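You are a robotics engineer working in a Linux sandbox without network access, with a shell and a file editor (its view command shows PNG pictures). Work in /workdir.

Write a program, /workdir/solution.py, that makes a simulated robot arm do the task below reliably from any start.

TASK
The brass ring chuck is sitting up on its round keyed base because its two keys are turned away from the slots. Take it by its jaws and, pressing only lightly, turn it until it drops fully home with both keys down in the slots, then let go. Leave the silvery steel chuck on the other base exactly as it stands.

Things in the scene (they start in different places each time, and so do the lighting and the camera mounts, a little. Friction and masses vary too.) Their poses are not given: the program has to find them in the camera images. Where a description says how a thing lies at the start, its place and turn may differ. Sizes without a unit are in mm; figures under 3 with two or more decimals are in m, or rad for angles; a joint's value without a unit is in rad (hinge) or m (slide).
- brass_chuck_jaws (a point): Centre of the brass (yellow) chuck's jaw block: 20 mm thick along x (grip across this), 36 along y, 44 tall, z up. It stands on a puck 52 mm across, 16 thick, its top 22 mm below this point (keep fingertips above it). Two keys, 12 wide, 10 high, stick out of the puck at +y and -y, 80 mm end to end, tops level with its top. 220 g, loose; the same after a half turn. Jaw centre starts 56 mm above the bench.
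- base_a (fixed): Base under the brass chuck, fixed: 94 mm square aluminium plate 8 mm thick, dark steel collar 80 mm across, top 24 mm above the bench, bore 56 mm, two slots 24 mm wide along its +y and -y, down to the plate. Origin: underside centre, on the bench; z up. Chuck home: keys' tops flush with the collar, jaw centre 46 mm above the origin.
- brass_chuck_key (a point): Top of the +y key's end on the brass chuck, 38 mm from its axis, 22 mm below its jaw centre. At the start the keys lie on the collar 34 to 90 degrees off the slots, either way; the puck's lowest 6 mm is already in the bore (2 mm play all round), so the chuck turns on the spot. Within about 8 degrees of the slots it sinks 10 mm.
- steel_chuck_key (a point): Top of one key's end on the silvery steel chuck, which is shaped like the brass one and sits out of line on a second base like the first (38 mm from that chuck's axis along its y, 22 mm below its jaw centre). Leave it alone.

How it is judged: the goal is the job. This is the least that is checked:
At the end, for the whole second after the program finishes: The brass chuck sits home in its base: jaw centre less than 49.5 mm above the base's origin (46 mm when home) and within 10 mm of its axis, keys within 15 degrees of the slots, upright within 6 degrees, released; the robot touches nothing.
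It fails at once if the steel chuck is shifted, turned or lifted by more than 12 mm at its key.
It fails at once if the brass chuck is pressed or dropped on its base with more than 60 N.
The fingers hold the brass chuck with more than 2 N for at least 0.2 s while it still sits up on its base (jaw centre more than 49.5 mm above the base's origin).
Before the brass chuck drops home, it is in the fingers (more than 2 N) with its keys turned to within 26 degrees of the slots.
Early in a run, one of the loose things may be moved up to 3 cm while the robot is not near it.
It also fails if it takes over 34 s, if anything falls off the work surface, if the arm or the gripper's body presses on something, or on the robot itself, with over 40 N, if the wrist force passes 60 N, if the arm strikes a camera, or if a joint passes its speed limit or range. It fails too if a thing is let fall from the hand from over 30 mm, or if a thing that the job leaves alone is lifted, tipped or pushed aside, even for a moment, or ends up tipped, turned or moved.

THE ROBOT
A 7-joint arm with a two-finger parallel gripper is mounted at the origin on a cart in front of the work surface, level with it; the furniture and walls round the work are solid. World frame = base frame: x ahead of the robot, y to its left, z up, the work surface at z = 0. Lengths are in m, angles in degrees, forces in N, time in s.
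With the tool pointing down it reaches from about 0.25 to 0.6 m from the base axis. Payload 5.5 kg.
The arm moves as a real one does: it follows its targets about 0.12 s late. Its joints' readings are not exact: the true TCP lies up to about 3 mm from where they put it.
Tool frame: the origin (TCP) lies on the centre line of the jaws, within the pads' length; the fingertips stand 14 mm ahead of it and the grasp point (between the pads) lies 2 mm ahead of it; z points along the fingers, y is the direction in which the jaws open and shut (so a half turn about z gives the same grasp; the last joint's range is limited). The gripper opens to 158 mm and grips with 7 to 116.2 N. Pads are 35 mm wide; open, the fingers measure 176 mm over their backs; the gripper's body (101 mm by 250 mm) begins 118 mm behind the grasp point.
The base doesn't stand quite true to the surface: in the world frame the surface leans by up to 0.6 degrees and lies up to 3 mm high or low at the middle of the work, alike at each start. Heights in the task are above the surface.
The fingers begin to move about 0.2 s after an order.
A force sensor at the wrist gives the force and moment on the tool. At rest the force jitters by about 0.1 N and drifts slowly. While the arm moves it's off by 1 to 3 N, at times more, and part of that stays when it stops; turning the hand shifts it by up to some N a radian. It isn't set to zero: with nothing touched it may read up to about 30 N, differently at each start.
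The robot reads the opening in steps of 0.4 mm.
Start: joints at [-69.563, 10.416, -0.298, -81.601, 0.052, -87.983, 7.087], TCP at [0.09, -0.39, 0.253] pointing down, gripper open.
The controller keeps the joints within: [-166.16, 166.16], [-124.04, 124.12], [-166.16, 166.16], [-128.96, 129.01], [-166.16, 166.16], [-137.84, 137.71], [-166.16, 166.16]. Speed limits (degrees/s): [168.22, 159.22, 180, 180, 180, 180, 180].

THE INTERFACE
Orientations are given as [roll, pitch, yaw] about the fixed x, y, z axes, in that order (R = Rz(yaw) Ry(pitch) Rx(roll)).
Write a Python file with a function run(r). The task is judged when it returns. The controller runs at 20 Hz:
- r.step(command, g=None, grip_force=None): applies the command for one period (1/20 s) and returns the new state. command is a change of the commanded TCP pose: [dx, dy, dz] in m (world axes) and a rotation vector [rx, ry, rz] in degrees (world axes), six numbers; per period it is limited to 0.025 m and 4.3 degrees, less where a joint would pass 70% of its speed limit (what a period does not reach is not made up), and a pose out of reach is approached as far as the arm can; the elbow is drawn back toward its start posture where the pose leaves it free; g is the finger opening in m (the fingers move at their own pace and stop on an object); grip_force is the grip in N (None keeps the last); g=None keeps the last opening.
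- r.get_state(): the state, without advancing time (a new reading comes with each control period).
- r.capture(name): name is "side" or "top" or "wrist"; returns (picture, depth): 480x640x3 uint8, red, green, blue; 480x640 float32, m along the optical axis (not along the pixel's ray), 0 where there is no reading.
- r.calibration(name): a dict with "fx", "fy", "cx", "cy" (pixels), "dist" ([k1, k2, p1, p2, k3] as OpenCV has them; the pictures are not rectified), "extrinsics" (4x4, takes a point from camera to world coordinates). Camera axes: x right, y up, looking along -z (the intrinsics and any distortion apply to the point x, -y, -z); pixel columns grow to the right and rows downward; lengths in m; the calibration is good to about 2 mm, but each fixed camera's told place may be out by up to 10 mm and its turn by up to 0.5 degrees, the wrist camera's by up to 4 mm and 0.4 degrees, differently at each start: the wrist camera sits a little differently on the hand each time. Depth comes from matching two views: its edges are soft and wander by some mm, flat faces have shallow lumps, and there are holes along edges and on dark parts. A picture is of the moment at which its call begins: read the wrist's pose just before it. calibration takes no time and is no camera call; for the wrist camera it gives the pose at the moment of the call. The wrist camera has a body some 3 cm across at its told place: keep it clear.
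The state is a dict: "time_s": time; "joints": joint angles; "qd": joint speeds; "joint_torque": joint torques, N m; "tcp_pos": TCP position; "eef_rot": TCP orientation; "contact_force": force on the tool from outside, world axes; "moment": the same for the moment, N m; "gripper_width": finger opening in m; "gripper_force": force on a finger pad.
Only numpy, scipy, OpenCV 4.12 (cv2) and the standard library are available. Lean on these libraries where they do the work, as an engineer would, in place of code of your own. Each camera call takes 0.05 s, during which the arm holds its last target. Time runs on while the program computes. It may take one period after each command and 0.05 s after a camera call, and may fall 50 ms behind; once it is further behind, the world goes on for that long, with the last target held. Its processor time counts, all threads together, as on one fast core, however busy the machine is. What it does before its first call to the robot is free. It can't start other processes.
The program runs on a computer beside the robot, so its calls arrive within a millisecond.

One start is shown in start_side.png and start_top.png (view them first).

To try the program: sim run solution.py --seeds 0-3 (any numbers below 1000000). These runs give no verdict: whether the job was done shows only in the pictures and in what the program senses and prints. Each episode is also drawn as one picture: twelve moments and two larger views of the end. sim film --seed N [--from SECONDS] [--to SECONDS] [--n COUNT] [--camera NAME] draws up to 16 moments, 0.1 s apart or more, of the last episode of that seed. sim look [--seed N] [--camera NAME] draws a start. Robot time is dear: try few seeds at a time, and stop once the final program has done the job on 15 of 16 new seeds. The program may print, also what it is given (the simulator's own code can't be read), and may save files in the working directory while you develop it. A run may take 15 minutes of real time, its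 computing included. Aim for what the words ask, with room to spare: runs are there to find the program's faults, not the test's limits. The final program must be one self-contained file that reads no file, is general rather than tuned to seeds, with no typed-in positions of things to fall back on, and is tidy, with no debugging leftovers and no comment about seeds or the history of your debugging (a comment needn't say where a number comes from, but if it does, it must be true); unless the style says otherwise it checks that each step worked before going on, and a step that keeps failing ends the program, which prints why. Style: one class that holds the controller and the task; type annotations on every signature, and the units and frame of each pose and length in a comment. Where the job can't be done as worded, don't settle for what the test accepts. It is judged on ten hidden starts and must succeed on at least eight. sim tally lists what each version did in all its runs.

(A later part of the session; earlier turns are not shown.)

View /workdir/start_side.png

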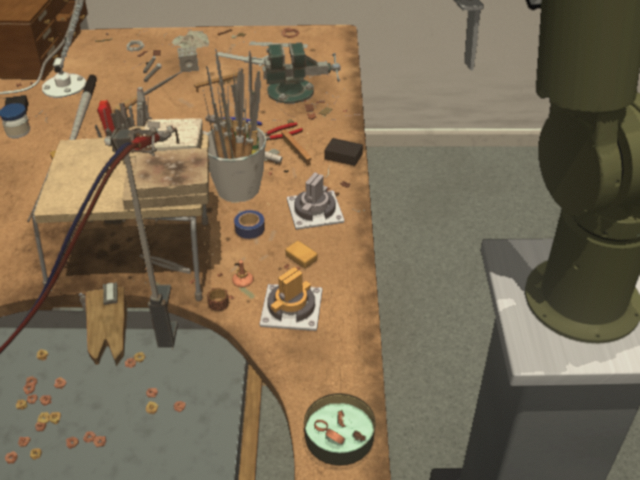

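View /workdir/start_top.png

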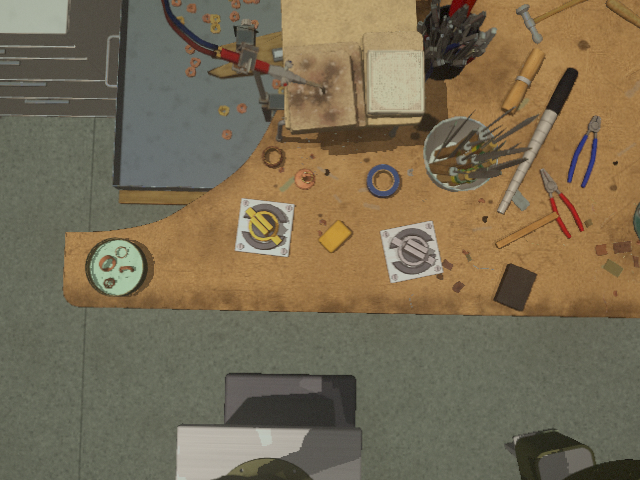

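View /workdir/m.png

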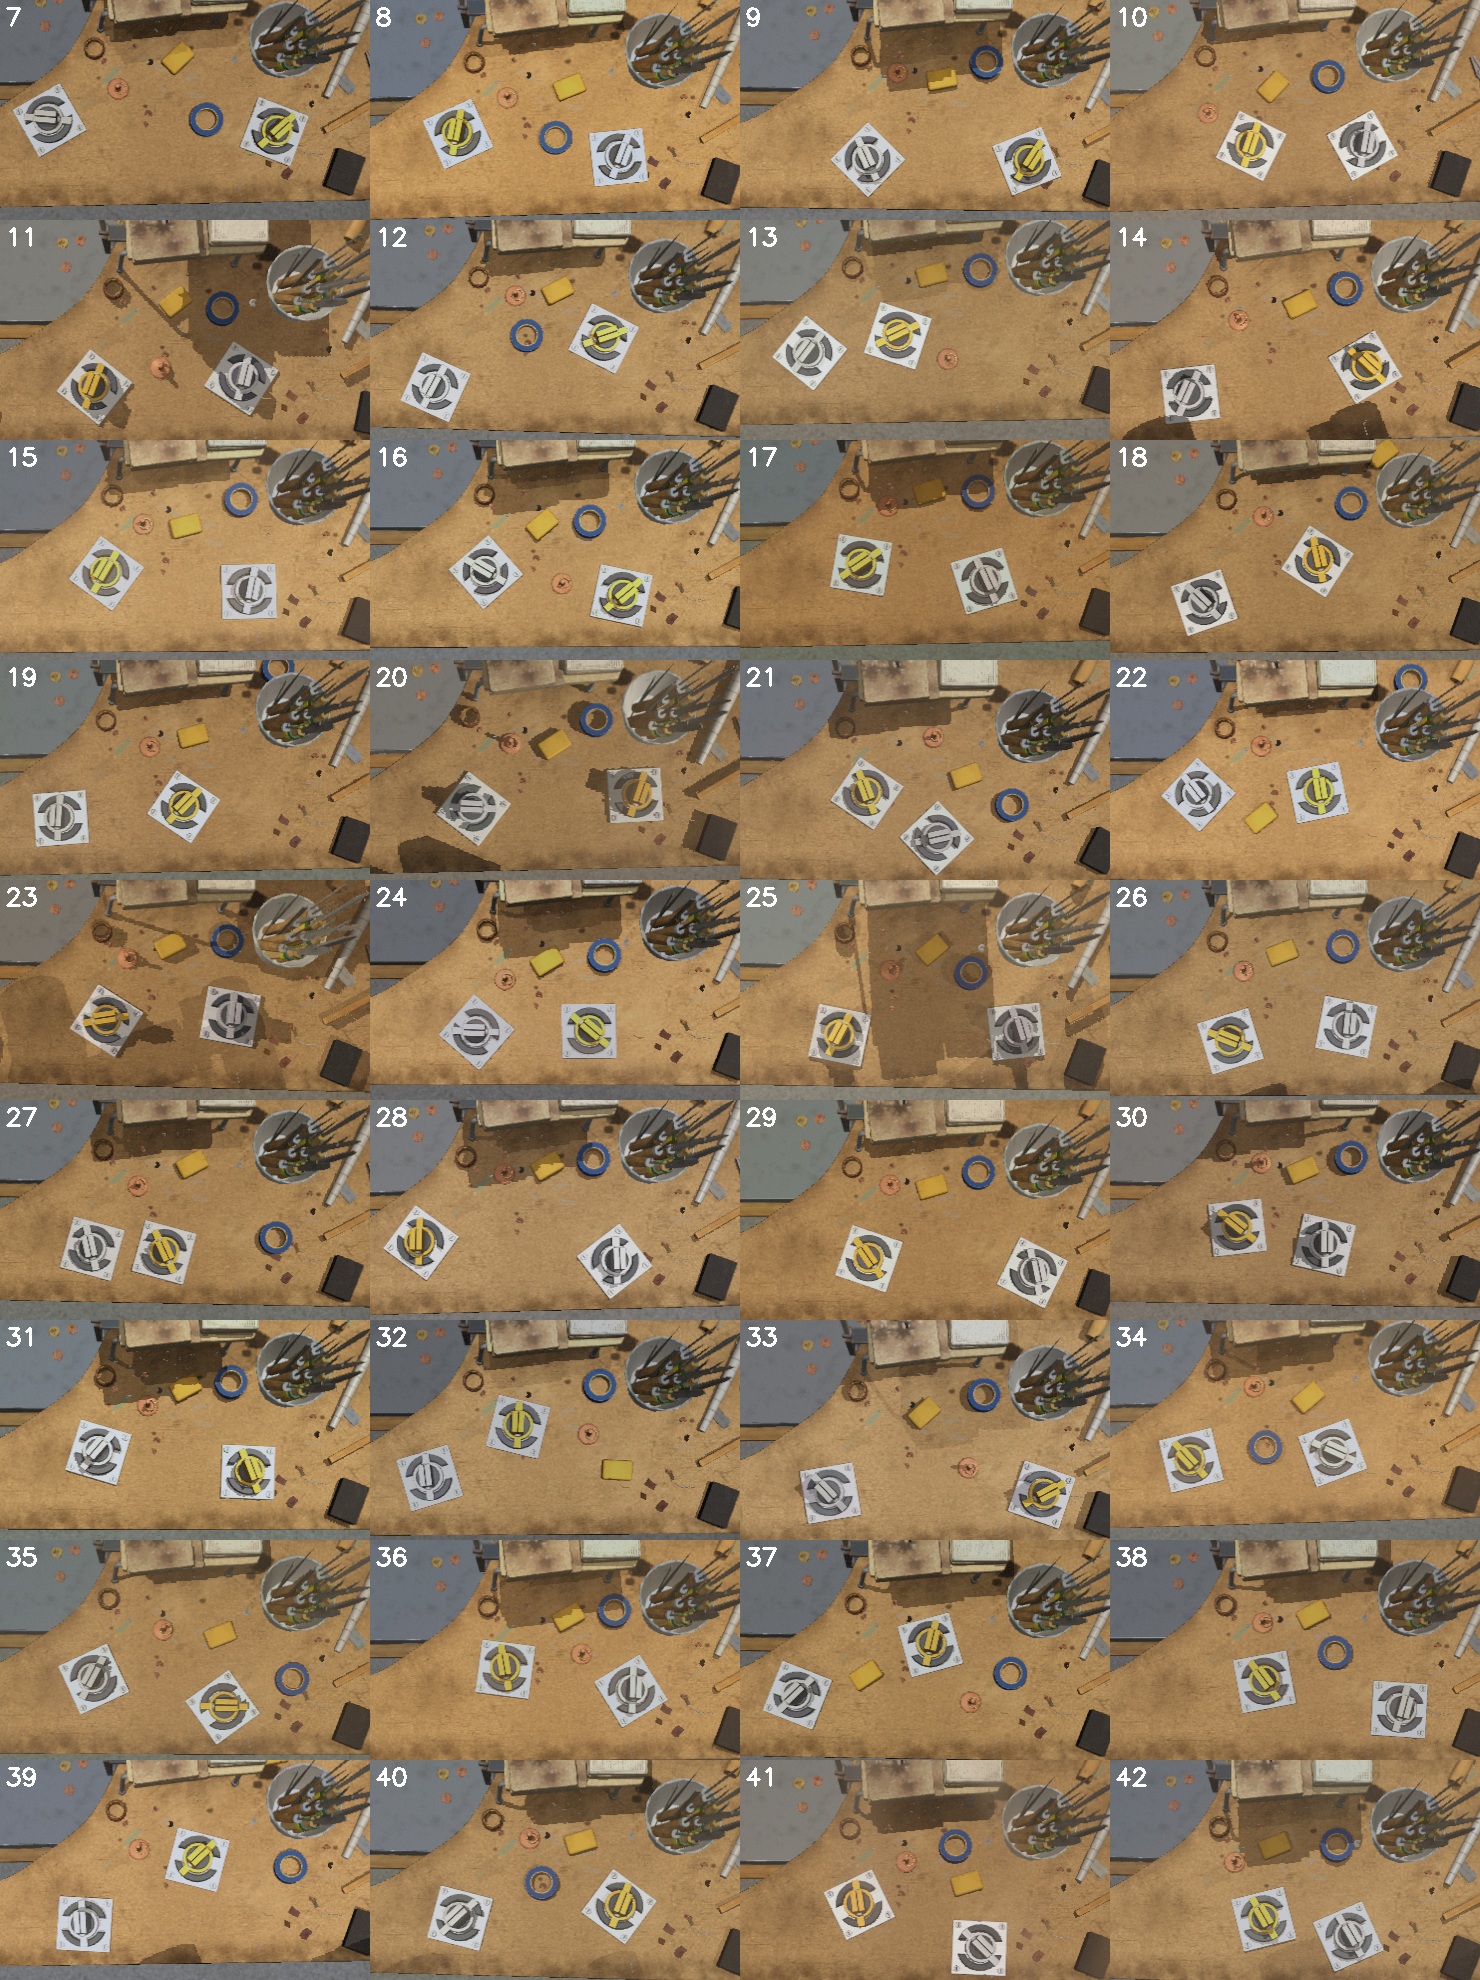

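```bash
cd /workdir; cat > solution.py <<'E'
"""Turn the brass chuck on its keyed base, pressing lightly, until it drops home.

Conventions, unless a comment says otherwise: lengths in m, angles in degrees, forces
in N, times in s; positions and forces in the world frame; a yaw is a turn about world z
from world x. The tool always points down, so its pose is a TCP position and a yaw (that
of tool x, which lies along the keys while the jaws are held).
"""
from __future__ import annotations

from typing import Any, NamedTuple

import cv2
import numpy as np
from scipy import ndimage
from scipy.optimize import least_squares
from scipy.spatial.transform import Rotation


class StepFailed(Exception):
    """A step of the task did not work; the message says why."""


class Sighting(NamedTuple):
    """The brass chuck and its base as measured in one wrist picture."""

    base: np.ndarray  # base origin; m, world
    jaws: np.ndarray  # centre of the jaw block; m, world
    slot_yaw: float  # line of the slots; degrees, world, modulo 180
    key_yaw: float  # line of the keys; degrees, world, modulo 180
    hand_yaw: float  # tool yaw when the picture was taken; degrees, world


class ChuckSeater:
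    """Controller and task: find the brass chuck, grip it, turn it home, let go."""

    # The base; m, heights above its origin.
    PLATE_HALF, PLATE_TOP = 0.047, 0.008
    COLLAR_RADIUS, COLLAR_TOP, BORE_RADIUS, SLOT_HALF = 0.040, 0.024, 0.028, 0.012
    JAWS_UP, JAWS_HOME = 0.056, 0.046
    # The chuck; m, half sizes (along the keys, across them, up) and centre heights
    # relative to the jaw centre.
    JAW_HALF = (0.018, 0.010, 0.022)
    KEY_HALF, KEY_LEVEL = (0.040, 0.006, 0.005), -0.027
    PUCK_RADIUS, PUCK_HALF, PUCK_LEVEL = 0.026, 0.008, -0.030
    # The gripper's body; m, tool frame: half sizes along x and y, distance behind the TCP.
    BODY_HALF, BODY_BEHIND = (0.0505, 0.125), 0.116

    PERIOD = 0.05  # s
    REACH = (0.25, 0.65)  # searched distances from the robot's axis; m
    HOVER = 0.135  # TCP height for wrist pictures; m, world
    GRIP_RISE = 0.010  # TCP above the jaw centre when gripping; m
    CLEARANCE = 0.010  # wanted between the gripper's body and clutter; m
    LOOK_OPENING, APPROACH_OPENING = 0.095, 0.050  # between the fingers; m
    VIEW_SPREAD = 100.0  # least turn of the hand between the locating pictures; degrees
    SEARCH = 12.0  # search to either side of the measured slots; degrees
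    HOME_TOLERANCE = 0.002  # on the chuck's height; m
    GRIP_FORCE, PRESS_FORCE, FORCE_LIMIT = 25.0, 4.0, 25.0  # N
    ATTEMPTS = 3
    LAST_START, LAST_CONTACT = 19.0, 30.0  # latest times to begin an attempt, to hold on; s

    def __init__(self, robot: Any) -> None:
        self.robot = robot
        self.state: dict[str, Any] = robot.get_state()
        self.force_log: list[np.ndarray] = []  # rows of tool yaw (degrees), raw force (N, world)
        self.force_bias = np.zeros((3, 3))  # N, world; rows weigh 1, cos(yaw), sin(yaw)
        self.clutter = np.empty((0, 3))  # tall things; m, world axes, from the brass chuck's base

    # ------------------------------------------------------------------ geometry

    @staticmethod
    def wrap(angle: float, period: float) -> float:
        """The equivalent of an angle that is nearest to zero; degrees."""
        return (angle + period / 2) % period - period / 2

    @staticmethod
    def planar(yaw: float) -> np.ndarray:
        """2x2 matrix from a frame turned by yaw (degrees) to world axes."""
        cos, sin = np.cos(np.radians(yaw)), np.sin(np.radians(yaw))
        return np.array([[cos, -sin], [sin, cos]])

    @staticmethod
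    def harmonics(yaw: float | np.ndarray) -> np.ndarray:
        """1, cos and sin of each yaw (degrees), along the last axis."""
        angle = np.radians(yaw)
        return np.stack([np.ones_like(angle), np.cos(angle), np.sin(angle)], axis=-1)

    def model_distance(self, pose: np.ndarray, points: np.ndarray) -> np.ndarray:
        """Signed distance (m) of points (m, world) from the bench, base and chuck.

        pose holds the base origin and jaw centre (m, world), then slot and key yaw (degrees).
        """
        offset = points - pose[:3]
        along, across = np.abs(offset[:, :2] @ self.planar(pose[6])).T
        radius, bench = np.hypot(along, across), offset[:, 2]
        plate = np.maximum(np.maximum(along, across) - self.PLATE_HALF, bench - self.PLATE_TOP)
        collar = np.maximum.reduce([radius - self.COLLAR_RADIUS, self.BORE_RADIUS - radius,
                                    self.SLOT_HALF - across, bench - self.COLLAR_TOP])

        offset = points - pose[3:6]
        along, across = np.abs(offset[:, :2] @ self.planar(pose[7])).T
        up = offset[:, 2]
        jaws = (np.c_[along, across, np.abs(up)] - self.JAW_HALF).max(axis=1)
        keys = (np.c_[along, across, np.abs(up - self.KEY_LEVEL)] - self.KEY_HALF).max(axis=1)
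        puck = np.maximum(np.hypot(along, across) - self.PUCK_RADIUS,
                          np.abs(up - self.PUCK_LEVEL) - self.PUCK_HALF)
        return np.minimum.reduce([bench, plate, collar, jaws, keys, puck])

    def body_clearance(self, start: float, turn: float) -> float:
        """Least sideways gap (m) from gripper body to clutter in a turn from a yaw (degrees)."""
        gaps = [(np.abs(self.clutter[:, :2] @ self.planar(yaw)) - self.BODY_HALF).max(axis=1)
                for yaw in np.linspace(start, start + turn, 25)]
        return float(np.min(gaps, initial=np.inf))

    # ---------------------------------------------------------------- perception

    def scan(self, camera: str) -> tuple[np.ndarray, np.ndarray]:
        """A picture and each pixel's point (m, world; NaN where there is no depth)."""
        cal = self.robot.calibration(camera)
        picture, depth = self.robot.capture(camera)
        matrix = np.array([[cal["fx"], 0, cal["cx"]], [0, cal["fy"], cal["cy"]], [0, 0, 1]])
        pixels = np.dstack(np.indices(depth.shape, dtype=np.float32)[::-1]).reshape(-1, 1, 2)
        rays = cv2.undistortPoints(pixels, matrix, np.asarray(cal["dist"])).reshape(*depth.shape, 2)
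        depth = np.where(depth > 0, depth, np.nan)
        local = np.dstack([rays[..., 0] * depth, -rays[..., 1] * depth, -depth])  # m, camera
        return picture, cv2.transform(local, np.asarray(cal["extrinsics"])[:3])

    @staticmethod
    def yellowness(colours: np.ndarray) -> float:
        """How yellow a set of RGB pixels is, whatever its brightness: 0 grey, 1 pure yellow."""
        red, green, blue = np.median(colours, axis=0)
        return float((min(red, green) - blue) / max(red, green, blue, 1.0))

    def find_brass(self) -> np.ndarray:
        """Rough x, y of the brass chuck (m, world) from the top camera; notes the clutter too."""
        for _ in range(self.ATTEMPTS):
            picture, points = self.scan("top")
            distance = np.hypot(points[..., 0], points[..., 1])
            in_reach = (distance > self.REACH[0]) & (distance < self.REACH[1])
            bench = np.median(points[..., 2][in_reach & (np.abs(points[..., 2]) < 0.025)])
            height = points[..., 2] - bench
            labels, _ = ndimage.label(height > self.JAWS_HOME)
            peaks = []
            for label, box in enumerate(ndimage.find_objects(labels), start=1):
                blob = labels[box] == label
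                if (60 < blob.sum() < 1500 and in_reach[box][blob].all()
                        and abs(height[box][blob].max() - self.JAWS_UP - self.JAW_HALF[2]) < 0.022):
                    peaks.append((self.yellowness(picture[box][blob]),
                                  *points[box][blob][:, :2].mean(axis=0)))
            if peaks and max(peaks)[0] > 0.2:
                spot = np.array(max(peaks)[1:], dtype=float)
                body_level = self.JAWS_HOME + self.GRIP_RISE + self.BODY_BEHIND
                tall = points[height > body_level - self.CLEARANCE] - [*spot, bench]
                self.clutter = tall[np.hypot(tall[:, 0], tall[:, 1]) < 1.2 * np.hypot(*self.BODY_HALF)]
                return spot
        raise StepFailed("the top camera shows no brass chuck")

    def sight(self, spot: np.ndarray) -> Sighting:
        """Fit base and chuck to the wrist camera's depth near spot (x, y; m, world)."""
        for _ in range(self.ATTEMPTS):
            picture, points = self.scan("wrist")
            distance = np.linalg.norm(points[..., :2] - spot, axis=-1)
            block = (distance < 0.05) & (points[..., 2] > 0.055) & (points[..., 2] < 0.092)
            if block.sum() < 300 or self.yellowness(picture[block]) < 0.2:
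                continue
            face = points[block]
            top = np.percentile(face[:, 2], 65)
            face = face[np.abs(face[:, 2] - top) < 0.004]
            (centre,), axes = cv2.PCACompute(face[:, :2].astype(float), None)
            key_yaw = np.degrees(np.arctan2(axes[0, 1], axes[0, 0]))

            distance = np.linalg.norm(points[..., :2] - centre, axis=-1)
            cloud = points[(distance < 0.066) & (points[..., 2] < top + 0.005)
                           & (points[..., 2] > -0.015)][::2].astype(float)
            bench = np.percentile(cloud[:, 2], 15)
            guesses = [np.r_[centre, bench, centre, top - self.JAW_HALF[2], slot_yaw, key_yaw]
                       for slot_yaw in range(0, 180, 6)]
            costs = [np.abs(self.model_distance(guess, cloud)).clip(max=0.006).mean()
                     for guess in guesses]
            fit = least_squares(self.model_distance, guesses[np.argmin(costs)], args=(cloud,),
                                loss="soft_l1", f_scale=0.001, x_scale=[0.001] * 6 + [2.0] * 2,
                                ftol=1e-5, max_nfev=25)
            if np.mean(np.abs(fit.fun) < 0.003) > 0.85:
                return Sighting(fit.x[:3], fit.x[3:6], fit.x[6], fit.x[7], self.yaw)
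        raise StepFailed("the wrist camera shows no brass chuck on a base under the hand")

    def true_centre(self, sightings: list[Sighting]) -> np.ndarray:
        """Jaw centre on the base's axis (m, world), free of the camera mount's sideways error.

        That error turns with the hand and the base does not, which tells the two apart.
        """
        design = np.vstack([np.hstack([np.eye(2), self.planar(s.hand_yaw)]) for s in sightings])
        seen = np.concatenate([s.base[:2] for s in sightings])
        solution = np.linalg.lstsq(design, seen, rcond=None)[0]
        if np.abs(design @ solution - seen).max() > 0.003:
            raise StepFailed("the wrist pictures disagree on where the base is")
        return np.r_[solution[:2], sightings[-1].jaws[2]]

    def is_home(self, seen: Sighting) -> bool:
        """Whether the chuck is seen fully down with its keys in the slots."""
        return bool(seen.jaws[2] - seen.base[2] < self.JAWS_HOME + self.HOME_TOLERANCE
                    and abs(self.wrap(seen.key_yaw - seen.slot_yaw, 180)) < self.SEARCH)

    # -------------------------------------------------------------------- motion

    @property
    def position(self) -> np.ndarray:
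        """Measured TCP position; m, world."""
        return np.asarray(self.state["tcp_pos"])

    @property
    def yaw(self) -> float:
        """Measured tool yaw (degrees, world), unwrapped so as to follow the last joint."""
        azimuth = np.degrees(np.arctan2(self.position[1], self.position[0]))
        rough = azimuth - self.state["joints"][6]
        return float(rough + self.wrap(self.state["eef_rot"][2] - rough, 360))

    @property
    def force(self) -> np.ndarray:
        """Force on the tool with the sensor's bias taken off; N, world."""
        return self.state["contact_force"] - self.harmonics(self.yaw) @ self.force_bias

    def step(self, command: np.ndarray, opening: float | None = None) -> None:
        """One period: shift (m) and rotation vector (degrees) in world axes; opening in m."""
        self.state = self.robot.step(command, g=opening, grip_force=self.GRIP_FORCE)
        self.force_log.append(np.r_[self.yaw, self.state["contact_force"]])

    def pause(self, duration: float) -> np.ndarray:
        """Hold the target for a duration (s); gives the mean force meanwhile (N, world)."""
        forces = []
        for _ in range(round(duration / self.PERIOD)):
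            self.step(np.zeros(6))
            forces.append(self.force)
        return np.mean(forces, axis=0)

    def move(self, goal: np.ndarray, yaw: float, opening: float, speed: float = 0.35,
             guarded: bool = False) -> None:
        """Go smoothly in a line to goal (m, world) and yaw (degrees), the tool pointing down.

        opening is in m and the top speed in m/s; a guarded move ends on touching anything.
        """
        roll, pitch, heading = self.state["eef_rot"]
        level = (Rotation.from_euler("xyz", [180, 0, heading], degrees=True)
                 * Rotation.from_euler("xyz", [roll, pitch, heading], degrees=True).inv())
        change = np.r_[goal - self.position, level.as_rotvec(degrees=True) + [0, 0, yaw - self.yaw]]
        ramp = np.hanning(10)[1:-1]
        cruise = max(np.linalg.norm(change[:3]) / speed, abs(change[5]) / 80.0)  # s
        profile = np.convolve(np.ones(int(cruise / self.PERIOD) + 1), ramp)
        for share in profile / profile.sum():
            self.step(change * share, opening)
            if guarded and np.linalg.norm(self.force) > self.FORCE_LIMIT / 2:
                raise StepFailed("the hand touched something on its way to the jaws")
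        self.pause(0.3)
        if np.linalg.norm(goal - self.position) > 0.01 or abs(yaw - self.yaw) > 3.0:
            raise StepFailed("the arm did not reach its target")

    def comply(self, press: float | None, turn: float = 0.0, opening: float | None = None) -> None:
        """One period in contact: yield sideways, turn (degrees), seek a downward press (N).

        With press None the height is held. opening is in m.
        """
        force = self.force
        if np.linalg.norm(force) > self.FORCE_LIMIT:
            raise StepFailed(f"the force on the hand rose to {np.linalg.norm(force):.0f} N")
        if self.state["time_s"] > self.LAST_CONTACT:
            raise StepFailed("time ran out with the chuck still in the fingers")
        sideways = 4e-5 * (force[:2] - force[:2].clip(-2.5, 2.5))  # m per N beyond a dead band
        upward = 0.0 if press is None else 6e-5 * (force[2] - press)  # m per N
        self.step(np.r_[np.clip([*sideways, upward], -0.0005, 0.0005), 0, 0, turn], opening)

    # ---------------------------------------------------------------------- task

    def plan_turn(self, seen: Sighting) -> tuple[float, float]:
        """Tool yaw at which to grip and the signed turn from there to the slots; degrees."""
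        turn = self.wrap(seen.slot_yaw - seen.key_yaw, 180)
        other_way = turn - np.copysign(180, turn)
        room, other_room = (self.body_clearance(seen.key_yaw, way) for way in (turn, other_way))
        if room < self.CLEARANCE and other_room > room + self.CLEARANCE / 2:
            turn = other_way
        # Of the two equal grips, take the one that keeps the last joint nearer mid-range.
        azimuth = np.degrees(np.arctan2(seen.base[1], seen.base[0]))
        half = np.copysign(max(abs(turn), self.VIEW_SPREAD), turn) / 2
        return azimuth + self.wrap(seen.key_yaw + half - azimuth, 180) - half, turn

    def rehearse(self, first: Sighting) -> tuple[np.ndarray, float, float]:
        """Run the turn backwards in the air, to calibrate the camera and the force sensor.

        Gives the jaw centre (m, world) and the tool yaws of the keys and the slots (degrees).
        """
        grip_yaw, turn = self.plan_turn(first)
        spot, sightings = first.base[:2], [first]
        for yaw in (grip_yaw + np.copysign(max(abs(turn), self.VIEW_SPREAD), turn), grip_yaw):
            self.force_log.clear()
            self.move(np.r_[spot, self.HOVER], yaw, self.LOOK_OPENING)
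            sightings.append(self.sight(spot))
        log = np.array(self.force_log)
        self.force_bias = np.linalg.lstsq(self.harmonics(log[:, 0]), log[:, 1:], rcond=None)[0]
        slot_yaw = grip_yaw + turn
        slot_yaw += np.median([self.wrap(s.slot_yaw - slot_yaw, 180) for s in sightings])
        grip_yaw += np.median([self.wrap(s.key_yaw - grip_yaw, 180) for s in sightings])
        if abs(self.wrap(sightings[-1].key_yaw - grip_yaw, 180)) > 5.0:
            raise StepFailed("the wrist pictures disagree on how the keys lie")
        return self.true_centre(sightings), grip_yaw, slot_yaw

    def grip(self, jaws: np.ndarray, yaw: float) -> None:
        """Come down on the jaw centre (m, world) at a tool yaw (degrees) and take hold."""
        self.move(jaws + [0, 0, self.GRIP_RISE], yaw, self.APPROACH_OPENING, 0.07, guarded=True)
        self.force_bias[0] += self.pause(0.2)
        thickness = 2 * self.JAW_HALF[1]
        for opening in np.linspace(self.APPROACH_OPENING, thickness, 10):
            self.comply(None, opening=opening)
        held = 0
        for _ in range(40):
            self.comply(None, opening=0.0)
            held = held + 1 if self.holding() else 0
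            if held >= 7:
                return
        raise StepFailed("the fingers did not close on the jaws")

    def holding(self) -> bool:
        """Whether the fingers press on something as thick as the jaw block."""
        return (abs(self.state["gripper_width"] - 2 * self.JAW_HALF[1]) < 0.004
                and self.state["gripper_force"] > self.GRIP_FORCE / 3)

    def turn_to(self, yaw: float) -> None:
        """Turn the held chuck to a tool yaw (degrees, world) under a light press."""
        turn = yaw - self.yaw
        profile = np.convolve(np.ones(int(abs(turn) / 30.0 / self.PERIOD) + 1), np.ones(6))
        for share in profile / profile.sum():
            self.comply(self.PRESS_FORCE, turn * share)
            if not self.holding():
                raise StepFailed("the jaws slipped in the fingers")

    def press_down(self) -> None:
        """Lower the held chuck until it rests on something under the light press."""
        heights, presses = [], []  # TCP z (m, world) and upward force (N)
        for _ in range(100):
            self.comply(self.PRESS_FORCE)
            heights.append(self.position[2])
            presses.append(self.force[2])
            if (len(heights) >= 8 and np.ptp(heights[-8:]) < 0.0002
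                    and np.mean(presses[-8:]) > 0.7 * self.PRESS_FORCE):
                return
        raise StepFailed("the chuck did not come to rest under the press")

    def seat(self, slot_yaw: float) -> None:
        """Turn the held chuck to the slots (tool yaw; degrees, world) and follow it down."""
        home = self.position[2] - (self.JAWS_UP - self.JAWS_HOME)  # TCP z; m, world
        self.press_down()
        for offset in (0.0, self.SEARCH, -self.SEARCH):
            self.turn_to(slot_yaw + offset)
            self.press_down()
            if self.position[2] < home + self.HOME_TOLERANCE:
                return
        raise StepFailed("the chuck did not sink at or near the slots")

    def let_go(self) -> None:
        """Open the fingers and rise to the height for wrist pictures."""
        for _ in range(30):
            self.step(np.zeros(6), self.APPROACH_OPENING)
            if self.state["gripper_width"] > self.APPROACH_OPENING - 0.005:
                self.move(np.r_[self.position[:2], self.HOVER], self.yaw, self.LOOK_OPENING, 0.12)
                return
        raise StepFailed("the fingers did not open")

    def perform(self) -> None:
        """Do the whole task, trying again while there is time, and confirm it by camera."""
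        spot = self.find_brass()
        azimuth = np.degrees(np.arctan2(spot[1], spot[0]))
        self.move(np.r_[spot, self.position[2]], azimuth, self.LOOK_OPENING)
        self.move(np.r_[spot, self.HOVER], azimuth, self.LOOK_OPENING)
        seen = self.sight(spot)
        for _ in range(self.ATTEMPTS):
            try:
                jaws, grip_yaw, slot_yaw = self.rehearse(seen)
                self.grip(jaws, grip_yaw)
                self.seat(slot_yaw)
            except StepFailed as failure:
                print(f"Attempt failed: {failure}.")
            self.let_go()
            seen = self.sight(seen.base[:2])
            if self.is_home(seen) or self.state["time_s"] > self.LAST_START:
                break
        summary = (f"jaw centre {1000 * (seen.jaws[2] - seen.base[2]):.1f} mm above the base, "
                   f"keys {self.wrap(seen.key_yaw - seen.slot_yaw, 180):+.1f} degrees off the slots")
        if not self.is_home(seen):
            raise StepFailed(f"the chuck is not home ({summary})")
        print(f"The brass chuck is home: {summary}.")


def run(r: Any) -> None:
    """Seat the brass chuck with robot r, or print why that was given up."""
    try:
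        ChuckSeater(r).perform()
    except StepFailed as failure:
        print(f"Stopped: {failure}.")
E
cat > tail.py <<'E'

import pickle, time as _t
class Dev(ChuckSeater):
    def __init__(s,r): super().__init__(r); s.L=[]; s.ph='start'; s.scans=[]
    def step(s,c,opening=None):
        super().step(c,opening); s.L.append((s.ph,s.state,s.force.copy(),np.array(c),s.yaw))
    def scan(s,c):
        o=super().scan(c); s.scans.append((c,)+o); return o
    def sight(s,p):
        o=super().sight(p); print('sight t%.2f'%s.state['time_s'],o.base*1e3,(o.jaws-o.base)*1e3,'slot %.1f key %.1f hand %.1f'%(o.slot_yaw%180,o.key_yaw%180,o.hand_yaw)); return o
    def plan_turn(s,seen):
        g,t=super().plan_turn(seen); print('plan %.1f %.1f clear %.3f other %.3f'%(g,t,s.body_clearance(g,t),s.body_clearance(g,t-np.copysign(180,t)))); return g,t
def _w(n):
    def f(s,*a):
        s.ph=n; return getattr(ChuckSeater,n)(s,*a)
    setattr(Dev,n,f)
for n in ('rehearse','grip','press_down','turn_to','let_go'): _w(n)
def run(r):
    np.set_printoptions(precision=1,suppress=True,linewidth=200)
    d=Dev(r)
    try: d.perform()
    except StepFailed as e: print('Stopped',e)
    f=f'data/r_{_t.time():.3f}.pkl'; print(f,'q7max %.0f'%max(abs(l[1]['joints'][6]) for l in d.L),'scans',len(d.scans))
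    pickle.dump((d.L,d.scans),open(f,'wb'))
E
cat > show.py <<'E'
import pickle,sys,numpy as np
np.set_printoptions(precision=2,suppress=True,linewidth=200,floatmode='fixed',sign=' ')
L,_=pickle.load(open(sys.argv[1],'rb'))
L=[l for l in L if l[0] not in('start','rehearse')][20:-14]
for ph,s,f,c,y in L[::int(sys.argv[2])]: print('%-10s %.2f'%(ph,s['time_s']),s['tcp_pos']*1e3,'%.1f'%y,f,s['moment'],'%.1f %.1f'%(s['gripper_width']*1e3,s['gripper_force']))
E
cat solution.py tail.py > dev.py; sim run dev.py --seeds 2
```

```text
seed 2: ran (17.79 s, 0.44 s of it while the program computed)
  peaks (forces smoothed over 0.04 s; joint_speed as a share of its limit): {'wrist_N': 17.4, 'joint_speed': 0.42}
  printed:
    sight t3.50 [444.4 108.6  -2.5] [ 0.3 -0.  55.9] slot 58.2 key 140.9 hand 13.5
    plan 140.9 -82.8 clear inf other inf
    sight t4.66 [446.1 107.2  -2.4] [-0.3 -0.1 55.8] slot 58.0 key 140.2 hand 40.9
    sight t6.77 [451.8 108.8  -2.4] [ 0.   0.2 55.8] slot 57.6 key 140.4 hand 140.9
    sight t16.32 [446.8 106.4  -2.6] [ 0.9  0.4 46. ] slot 58.3 key 56.9 hand 58.0
    The brass chuck is home: jaw centre 46.0 mm above the base, keys -1.4 degrees off the slots.
    data/r_1799214494.404.pkl q7max 119 scans 5
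seed 2 drawn, picture: /workdir/pics/film_8_2.png
1 run
```

```bash
cd /workdir; python3 show.py data/r_1799214494.404.pkl 1
```

View /workdir/pics/film_8_2.png

```text
grip       7.97 [ 447.26  109.95   83.11] 140.5 [-0.33 -0.11  0.55] [-0.05  0.06  0.05] 49.8 0.0
grip       8.03 [ 447.43  110.04   79.70] 140.5 [-0.11  0.04  0.49] [-0.06  0.05  0.03] 49.8 0.0
grip       8.07 [ 447.59  110.12   76.30] 140.5 [-0.54  0.39  1.01] [-0.05  0.03  0.04] 49.8 0.0
grip       8.12 [ 447.71  110.20   73.01] 140.5 [ 0.28  0.33  0.76] [-0.04  0.05  0.02] 49.8 0.0
grip       8.18 [ 447.77  110.26   69.95] 140.4 [-0.08 -0.26 -0.26] [-0.05  0.05  0.02] 49.8 0.0
grip       8.22 [ 447.78  110.30   67.36] 140.4 [-0.33 -0.28 -0.45] [-0.06  0.06  0.04] 49.8 0.0
grip       8.28 [ 447.77  110.32   65.41] 140.4 [-0.29 -0.19 -0.53] [-0.04  0.04  0.03] 49.8 0.0
grip       8.32 [ 447.80  110.35   64.18] 140.4 [ 0.06  0.20 -0.48] [-0.06  0.04  0.03] 49.8 0.0
grip       8.38 [ 447.73  110.31   63.52] 140.4 [-0.06  0.18 -0.33] [-0.06  0.04  0.03] 49.8 0.0
grip       8.43 [ 447.45  110.18   63.19] 140.4 [ 0.51 -0.12  0.20] [-0.05  0.05  0.03] 49.8 0.0
grip       8.47 [ 447.16  110.05   63.08] 140.4 [ 0.15 -0.25 -0.16] [-0.06  0.09  0.03] 49.8 0.0
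grip       8.53 [ 447.31  110.07   63.22] 140.4 [ 0.39 -0.08 -0.12] [-0.07  0.05  0.02] 49.8 0.0
grip       8.57 [ 447.61  110.16   63.41] 140.4 [ 0.25 -0.07 -0.33] [-0.05  0.05  0.03] 49.8 0.0
grip       8.62 [ 447.84  110.24   63.52] 140.4 [ 0.16 -0.24  0.18] [-0.04  0.04  0.02] 49.8 0.0
grip       8.68 [ 447.98  110.31   63.54] 140.4 [ 0.21  0.16  0.28] [-0.05  0.03  0.03] 49.8 0.0
grip       8.72 [ 448.07  110.35   63.53] 140.4 [ 0.26 -0.10 -0.22] [-0.05  0.04  0.03] 49.8 0.0
grip       8.78 [ 448.14  110.38   63.50] 140.4 [ 0.10 -0.22  0.20] [-0.04  0.04  0.03] 49.8 0.0
grip       8.82 [ 448.20  110.41   63.47] 140.4 [ 0.30 -0.28 -0.07] [-0.03  0.05  0.01] 49.8 0.0
grip       8.88 [ 448.26  110.44   63.46] 140.4 [ 0.06 -0.09 -0.20] [-0.06  0.04  0.03] 49.8 0.0
grip       8.93 [ 448.31  110.47   63.46] 140.4 [-0.17 -0.03 -0.15] [-0.05  0.06  0.03] 49.8 0.0
grip       8.97 [ 448.36  110.49   63.46] 140.4 [ 0.07 -0.15  0.08] [-0.06  0.06  0.04] 49.8 0.0
grip       9.03 [ 448.41  110.51   63.47] 140.4 [-0.28 -0.06 -0.04] [-0.06  0.06  0.03] 49.8 0.0
grip       9.07 [ 448.45  110.53   63.47] 140.4 [-0.34  0.06  0.12] [-0.06  0.06  0.03] 49.8 0.0
grip       9.12 [ 448.49  110.55   63.48] 140.4 [ 0.10 -0.14 -0.14] [-0.06  0.06  0.00] 48.0 0.0
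grip       9.18 [ 448.53  110.56   63.48] 140.4 [-0.07  0.08 -0.12] [-0.05  0.04  0.02] 45.0 0.0
grip       9.22 [ 448.56  110.57   63.48] 140.4 [ 0.34 -0.04 -0.41] [-0.06  0.04  0.00] 42.0 0.0
grip       9.28 [ 448.49  110.54   63.49] 140.4 [ 0.18 -0.11 -0.17] [-0.05  0.05  0.04] 38.7 0.0
grip       9.32 [ 448.42  110.51   63.48] 140.4 [ 0.09 -0.15 -0.09] [-0.06  0.05  0.04] 35.3 0.0
grip       9.38 [ 448.37  110.49   63.48] 140.4 [-0.19 -0.03 -0.07] [-0.07  0.07  0.02] 32.0 0.0
grip       9.43 [ 448.35  110.48   63.48] 140.4 [-0.22 -0.02  0.07] [-0.06  0.06  0.01] 28.6 0.0
grip       9.47 [ 448.32  110.47   63.48] 140.4 [-0.11 -0.02  0.02] [-0.06  0.05  0.01] 25.3 0.0
grip       9.53 [ 448.31  110.46   63.49] 140.4 [-0.37 -0.20  0.07] [-0.05  0.05  0.05] 21.9 0.0
grip       9.57 [ 448.28  110.45   63.48] 140.4 [-0.59 -0.26 -0.14] [-0.07  0.06  0.02] 20.1 25.0
grip       9.62 [ 448.28  110.44   63.48] 140.4 [-0.31 -0.20  0.12] [-0.04  0.03  0.03] 20.1 25.0
grip       9.68 [ 448.28  110.44   63.48] 140.4 [-0.30  0.27 -0.12] [-0.05  0.01  0.02] 20.1 25.0
grip       9.72 [ 448.28  110.44   63.48] 140.4 [-0.13 -0.19 -0.48] [-0.06 -0.00  0.02] 20.1 25.0
grip       9.78 [ 448.28  110.44   63.48] 140.4 [ 0.11 -0.08 -0.36] [-0.06 -0.01  0.02] 20.1 25.0
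grip       9.82 [ 448.28  110.43   63.48] 140.4 [ 0.11 -0.04 -0.30] [-0.07 -0.03  0.01] 20.1 25.0
grip       9.88 [ 448.27  110.43   63.48] 140.4 [ 0.02 -0.33 -0.60] [-0.07 -0.03  0.02] 20.1 25.0
press_down 9.93 [ 448.28  110.43   63.48] 140.4 [ 0.01 -0.10 -0.30] [-0.08 -0.04  0.03] 20.1 25.0
press_down 9.97 [ 448.27  110.42   63.46] 140.4 [-0.03 -0.13  2.82] [-0.00  0.05  0.04] 20.1 25.0
press_down 10.03 [ 448.27  110.42   63.44] 140.4 [-1.18  0.73  7.91] [ 0.09  0.31  0.03] 20.1 25.0
press_down 10.07 [ 448.28  110.42   63.42] 140.4 [-2.09  0.35 10.71] [ 0.09  0.55  0.04] 20.1 25.0
press_down 10.12 [ 448.28  110.42   63.43] 140.4 [-2.29 -0.03  9.27] [-0.02  0.66  0.02] 20.1 25.0
press_down 10.18 [ 448.27  110.42   63.46] 140.4 [-0.74  0.10  2.22] [-0.10  0.22  0.02] 20.1 25.0
press_down 10.22 [ 448.23  110.44   63.50] 140.4 [-0.02 -0.07 -2.47] [-0.05  0.04  0.03] 20.1 25.0
press_down 10.28 [ 448.09  110.47   63.52] 140.4 [-0.27  0.08 -2.66] [-0.04  0.09  0.03] 20.1 25.0
turn_to    10.32 [ 448.05  110.45   63.48] 140.4 [-0.14  0.11 -0.93] [ 0.01 -0.02  0.02] 20.1 25.0
turn_to    10.38 [ 448.07  110.44   63.43] 140.3 [-1.83  0.88  7.60] [ 0.14  0.39  0.05] 20.1 25.0
turn_to    10.43 [ 448.14  110.39   63.42] 140.1 [-1.54  0.89 11.31] [ 0.20  0.36  0.09] 20.1 25.0
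turn_to    10.47 [ 448.22  110.32   63.42] 139.7 [-1.12  0.48  9.00] [ 0.11  0.20  0.10] 20.1 25.0
turn_to    10.53 [ 448.29  110.28   63.44] 139.0 [-0.47  0.31  3.78] [-0.02  0.10  0.07] 20.1 25.0
turn_to    10.57 [ 448.34  110.31   63.46] 138.0 [-0.14  0.17 -0.73] [-0.05  0.08  0.05] 20.1 25.0
turn_to    10.62 [ 448.35  110.38   63.47] 136.8 [ 0.09  0.44 -2.09] [-0.04  0.05  0.02] 20.1 25.0
turn_to    10.68 [ 448.31  110.38   63.45] 135.5 [ 0.15  0.83  1.02] [-0.05  0.10  0.05] 20.1 25.0
turn_to    10.72 [ 448.43  110.35   63.42] 134.1 [-0.48  0.85  6.61] [ 0.01  0.20  0.07] 20.1 25.0
turn_to    10.78 [ 448.57  110.31   63.40] 132.6 [-0.60  0.31 10.53] [ 0.03  0.29  0.10] 20.1 25.0
turn_to    10.82 [ 448.70  110.31   63.40] 131.2 [-0.91 -0.47  9.83] [-0.04  0.29  0.08] 20.1 25.0
turn_to    10.88 [ 448.75  110.36   63.41] 129.7 [-0.58 -0.10  4.78] [-0.02  0.13  0.06] 20.1 25.0
turn_to    10.93 [ 448.54  110.42   63.44] 128.2 [ 0.04 -0.25  0.42] [-0.00  0.11  0.05] 20.1 25.0
turn_to    10.97 [ 448.26  110.45   63.45] 126.7 [-0.13  0.39 -1.28] [-0.03  0.12  0.01] 20.1 25.0
turn_to    11.03 [ 448.15  110.46   63.44] 125.2 [-0.55  0.17 -0.37] [ 0.00  0.12  0.02] 20.1 25.0
turn_to    11.07 [ 448.24  110.45   63.41] 123.7 [-0.15  0.37  4.05] [ 0.03  0.17  0.05] 20.1 25.0
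turn_to    11.12 [ 448.38  110.40   63.39] 122.2 [-0.93  0.46  8.20] [ 0.05  0.28  0.06] 20.1 25.0
turn_to    11.18 [ 448.51  110.36   63.38] 120.7 [-0.84  0.27  8.89] [ 0.04  0.30  0.08] 20.1 25.0
turn_to    11.22 [ 448.63  110.37   63.39] 119.2 [-0.27 -0.30  6.62] [ 0.00  0.25  0.04] 20.1 25.0
turn_to    11.28 [ 448.57  110.41   63.40] 117.7 [-0.20  0.80  2.57] [ 0.02  0.12  0.03] 20.1 25.0
turn_to    11.32 [ 448.37  110.45   63.42] 116.2 [-0.76 -0.13 -0.85] [ 0.04  0.13 -0.00] 20.1 25.0
turn_to    11.38 [ 448.22  110.47   63.42] 114.7 [-0.48 -0.47 -0.96] [ 0.02  0.13  0.02] 20.1 25.0
turn_to    11.43 [ 448.24  110.46   63.40] 113.2 [-0.40  0.60  2.86] [ 0.02  0.20  0.04] 20.1 25.0
turn_to    11.47 [ 448.37  110.43   63.37] 111.7 [-0.64  0.09  6.87] [ 0.08  0.21  0.07] 20.1 25.0
turn_to    11.53 [ 448.51  110.40   63.36] 110.2 [-0.50  0.29  7.93] [ 0.09  0.26  0.09] 20.1 25.0
turn_to    11.57 [ 448.63  110.40   63.37] 108.7 [-0.19  0.03  7.03] [ 0.05  0.25  0.07] 20.1 25.0
turn_to    11.62 [ 448.63  110.42   63.38] 107.2 [ 0.34  0.32  3.57] [ 0.04  0.22  0.06] 20.1 25.0
turn_to    11.68 [ 448.44  110.42   63.39] 105.7 [-1.01 -0.27  1.22] [ 0.04  0.20  0.02] 20.1 25.0
turn_to    11.72 [ 448.30  110.43   63.39] 104.2 [-0.30  0.54  1.35] [ 0.04  0.20  0.03] 20.1 25.0
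turn_to    11.78 [ 448.29  110.45   63.38] 102.7 [-0.19  0.44  2.59] [ 0.05  0.19  0.04] 20.1 25.0
turn_to    11.82 [ 448.40  110.46   63.37] 101.2 [-0.43 -0.20  4.67] [ 0.07  0.17  0.06] 20.1 25.0
turn_to    11.88 [ 448.53  110.45   63.36] 99.7 [-0.00  0.08  6.24] [ 0.07  0.19  0.06] 20.1 25.0
turn_to    11.93 [ 448.65  110.45   63.36] 98.2 [-0.09  0.15  6.23] [ 0.07  0.15  0.05] 20.1 25.0
turn_to    11.97 [ 448.62  110.44   63.36] 96.7 [ 0.21  0.48  4.96] [ 0.07  0.16  0.04] 20.1 25.0
turn_to    12.03 [ 448.51  110.44   63.36] 95.2 [-0.15  0.15  2.25] [ 0.06  0.15  0.01] 20.1 25.0
turn_to    12.07 [ 448.40  110.45   63.37] 93.7 [-0.05  0.38  1.03] [ 0.06  0.16  0.02] 20.1 25.0
turn_to    12.12 [ 448.36  110.46   63.36] 92.2 [ 0.04  0.30  1.38] [ 0.05  0.15  0.04] 20.1 25.0
turn_to    12.18 [ 448.44  110.46   63.35] 90.7 [ 0.16  0.63  3.56] [ 0.05  0.11  0.04] 20.1 25.0
turn_to    12.22 [ 448.57  110.44   63.34] 89.2 [ 0.74 -0.27  6.04] [ 0.04  0.11  0.05] 20.1 25.0
turn_to    12.28 [ 448.69  110.42   63.33] 87.7 [ 0.22 -0.45  7.18] [ 0.04  0.10  0.04] 20.1 25.0
turn_to    12.32 [ 448.79  110.42   63.33] 86.2 [ 0.39  0.14  5.66] [ 0.02  0.03  0.05] 20.1 25.0
turn_to    12.38 [ 448.71  110.42   63.34] 84.7 [ 0.06  0.48  3.39] [ 0.02  0.06  0.04] 20.1 25.0
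turn_to    12.43 [ 448.56  110.43   63.34] 83.2 [ 0.03  0.73  1.77] [ 0.01  0.05  0.02] 20.1 25.0
turn_to    12.47 [ 448.46  110.45   63.34] 81.7 [-0.08 -0.20  1.56] [ 0.02  0.05  0.01] 20.1 25.0
turn_to    12.53 [ 448.47  110.45   63.33] 80.2 [ 0.42 -0.44  2.36] [ 0.00  0.04  0.02] 20.1 25.0
turn_to    12.57 [ 448.57  110.44   63.31] 78.7 [ 0.59  0.28  3.80] [-0.02  0.01  0.02] 20.1 25.0
turn_to    12.62 [ 448.68  110.41   63.29] 77.2 [ 0.10 -0.36  5.64] [-0.04 -0.05  0.04] 20.1 25.0
turn_to    12.68 [ 448.77  110.39   63.26] 75.7 [ 0.37  0.03  5.47] [-0.09 -0.09  0.03] 20.1 25.0
turn_to    12.72 [ 448.84  110.38   63.23] 74.2 [ 1.83 -0.35  3.91] [-0.13 -0.17  0.02] 20.1 25.0
turn_to    12.78 [ 448.77  110.38   63.21] 72.7 [ 1.18  0.79  1.74] [-0.13 -0.12  0.04] 20.1 25.0
turn_to    12.82 [ 448.58  110.40   63.14] 71.2 [ 0.35  0.57  0.28] [-0.03 -0.03  0.00] 20.1 25.0
turn_to    12.88 [ 448.33  110.45   63.00] 69.7 [-0.30  1.01 -2.00] [ 0.07  0.09 -0.01] 20.1 25.0
turn_to    12.93 [ 448.14  110.49   62.79] 68.2 [-0.39  0.27 -2.39] [ 0.08  0.07 -0.02] 20.1 25.0
turn_to    12.97 [ 447.98  110.47   62.55] 66.7 [-0.06  0.19 -2.46] [ 0.07  0.06 -0.01] 20.1 25.0
turn_to    13.03 [ 447.75  110.40   62.25] 65.2 [-0.14  0.41 -1.87] [ 0.07  0.05 -0.01] 20.1 25.0
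turn_to    13.07 [ 447.45  110.31   61.89] 63.7 [ 0.18 -0.10 -1.93] [ 0.06  0.07 -0.02] 20.1 25.0
turn_to    13.12 [ 447.30  110.26   61.49] 62.3 [-0.07  0.40 -1.89] [ 0.09  0.07 -0.02] 20.1 25.0
turn_to    13.18 [ 447.29  110.25   61.09] 61.1 [-0.07 -0.00 -2.34] [ 0.07  0.04 -0.01] 20.1 25.0
turn_to    13.22 [ 447.32  110.29   60.72] 60.0 [-0.24  0.15 -2.55] [ 0.08  0.06 -0.03] 20.1 25.0
turn_to    13.28 [ 447.57  110.39   60.46] 59.2 [-0.12  1.15 -2.26] [ 0.12  0.10 -0.01] 20.1 25.0
press_down 13.32 [ 448.08  110.56   60.35] 58.6 [ 0.01 -0.03 -2.51] [ 0.03  0.07 -0.02] 20.1 25.0
press_down 13.38 [ 448.48  111.05   60.12] 58.3 [ 0.56  0.34 -2.23] [ 0.13  0.01 -0.02] 20.1 25.0
press_down 13.43 [ 448.42  111.25   59.57] 58.1 [-0.12  0.04 -2.15] [ 0.13  0.04 -0.02] 20.1 25.0
press_down 13.47 [ 448.18  111.17   58.90] 58.1 [ 0.01  0.18 -2.53] [ 0.09  0.08 -0.01] 20.1 25.0
press_down 13.53 [ 448.04  110.99   58.36] 58.0 [-0.18  0.23 -2.41] [ 0.08  0.08  0.00] 20.1 25.0
press_down 13.57 [ 448.03  110.80   57.97] 58.0 [-0.31  0.06 -2.55] [ 0.08  0.05 -0.03] 20.1 25.0
press_down 13.62 [ 448.10  110.65   57.68] 58.0 [-0.02  0.02 -2.20] [ 0.08  0.06 -0.03] 20.1 25.0
press_down 13.68 [ 448.17  110.55   57.40] 58.0 [ 0.24  0.14 -2.21] [ 0.05  0.06 -0.02] 20.1 25.0
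press_down 13.72 [ 448.22  110.50   57.11] 58.0 [-0.07  0.13 -2.59] [ 0.07  0.06 -0.00] 20.1 25.0
press_down 13.78 [ 448.24  110.47   56.78] 58.0 [ 0.37  0.44 -2.18] [ 0.09  0.07 -0.01] 20.1 25.0
press_down 13.82 [ 448.25  110.46   56.43] 58.0 [ 0.13 -0.29 -2.46] [ 0.12  0.05 -0.03] 20.1 25.0
press_down 13.88 [ 448.25  110.46   56.06] 58.0 [-0.00  0.19 -2.47] [ 0.08  0.06 -0.02] 20.1 25.0
press_down 13.93 [ 448.24  110.46   55.67] 58.0 [ 0.39  0.42 -2.34] [ 0.09  0.06 -0.00] 20.1 25.0
press_down 13.97 [ 448.23  110.45   55.28] 58.0 [ 0.07  0.19 -2.51] [ 0.09  0.06 -0.01] 20.1 25.0
press_down 14.03 [ 448.23  110.44   54.90] 58.0 [-0.21  0.19 -2.46] [ 0.09  0.07 -0.00] 20.1 25.0
press_down 14.07 [ 448.23  110.44   54.51] 58.0 [ 0.09  0.11 -2.26] [ 0.11  0.06 -0.02] 20.1 25.0
press_down 14.12 [ 448.23  110.43   54.13] 58.0 [ 0.03  0.07 -2.62] [ 0.08  0.05 -0.02] 20.1 25.0
press_down 14.18 [ 448.23  110.43   53.74] 58.0 [ 0.17  0.24 -2.18] [ 0.09  0.06 -0.00] 20.1 25.0
press_down 14.22 [ 448.23  110.43   53.36] 58.0 [-0.11  0.10 -1.97] [ 0.11  0.04 -0.02] 20.1 25.0
press_down 14.28 [ 448.35  110.42   53.32] 58.0 [-2.54  0.89 13.45] [ 0.21  0.88 -0.02] 20.1 25.0
press_down 14.32 [ 448.51  110.37   53.31] 58.0 [-3.50  1.38 19.66] [ 0.27  1.23 -0.01] 20.1 25.0
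press_down 14.38 [ 448.59  110.36   53.32] 58.0 [-2.44  0.53 13.54] [ 0.12  0.92 -0.03] 20.1 25.0
press_down 14.43 [ 448.57  110.36   53.34] 58.0 [-0.54  0.10  4.64] [-0.02  0.39 -0.01] 20.1 25.0
press_down 14.47 [ 448.52  110.38   53.39] 58.0 [ 0.17  0.04 -2.31] [ 0.07  0.07 -0.02] 20.1 25.0
press_down 14.53 [ 448.51  110.51   53.46] 58.0 [-0.20  0.54 -2.46] [ 0.11  0.07 -0.02] 20.1 25.0
press_down 14.57 [ 448.47  110.56   53.48] 58.0 [ 0.11  0.38 -1.99] [ 0.10  0.04 -0.02] 20.1 25.0
let_go     14.62 [ 448.29  110.49   53.35] 58.0 [-0.05  0.90  5.03] [ 0.26  0.03 -0.00] 20.1 25.0
let_go     14.68 [ 448.32  110.50   53.34] 58.0 [-1.17  1.38  8.77] [ 0.29  0.56 -0.03] 20.1 25.0
let_go     14.72 [ 448.32  110.50   53.33] 58.0 [-1.34  1.14  9.49] [ 0.28  0.59 -0.03] 20.1 25.0
let_go     14.78 [ 448.32  110.51   53.34] 58.0 [-1.46  1.12  9.12] [ 0.27  0.60 -0.02] 20.1 25.0
let_go     14.82 [ 448.35  110.48   53.18] 58.0 [ 0.02  0.17  0.08] [ 0.11  0.05 -0.01] 24.2 0.0
let_go     14.88 [ 448.23  110.41   53.01] 58.0 [-0.02  0.20 -0.02] [ 0.09  0.06 -0.01] 32.0 0.0
let_go     14.93 [ 448.14  110.36   52.89] 58.0 [-0.23  0.21  0.02] [ 0.09  0.06 -0.01] 41.3 0.0
let_go     14.97 [ 448.12  110.35   52.84] 58.0 [ 0.02 -0.10  0.12] [ 0.09  0.06 -0.01] 46.9 0.0
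let_go     15.03 [ 448.12  110.36   52.83] 58.0 [-0.08  0.31  0.03] [ 0.08  0.06  0.00] 49.1 0.0
let_go     15.07 [ 448.14  110.37   52.88] 58.0 [-0.14  0.25  0.04] [ 0.08  0.07 -0.02] 49.5 0.0
let_go     15.12 [ 448.34  110.44   53.09] 58.0 [-0.44  0.24  0.00] [ 0.07  0.08 -0.02] 49.8 0.0
let_go     15.18 [ 448.38  110.45   53.61] 58.0 [ 0.35  0.82 -0.38] [ 0.12 -0.03 -0.03] 49.8 0.0
let_go     15.22 [ 447.42  110.12   54.71] 58.0 [-0.11  0.20 -1.01] [ 0.07  0.09 -0.01] 54.3 0.0
let_go     15.28 [ 446.85  109.94   57.13] 58.0 [-1.07  0.09 -1.31] [ 0.07  0.11 -0.02] 62.1 0.0
let_go     15.32 [ 446.96  109.98   61.00] 58.0 [-0.57  0.69 -0.14] [ 0.09  0.07 -0.02] 71.4 0.0
let_go     15.38 [ 447.32  110.10   66.02] 58.0 [-0.54  1.01 -0.12] [ 0.09  0.06 -0.02] 81.1 0.0
let_go     15.43 [ 447.73  110.25   71.81] 58.0 [ 0.19  0.35 -0.05] [ 0.08  0.08 -0.01] 89.7 0.0
let_go     15.47 [ 448.10  110.39   77.92] 58.0 [-0.84 -0.35  0.92] [ 0.09  0.05 -0.02] 93.0 0.0
let_go     15.53 [ 448.34  110.48   84.03] 58.0 [-0.44 -0.80 -0.25] [ 0.10  0.05 -0.01] 94.5 0.0
let_go     15.57 [ 448.45  110.52   90.04] 58.0 [-0.52  0.42  0.51] [ 0.09  0.06 -0.01] 94.9 0.0
let_go     15.62 [ 448.47  110.53   95.95] 58.0 [-0.06 -0.20  0.56] [ 0.09  0.07 -0.02] 94.9 0.0
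```

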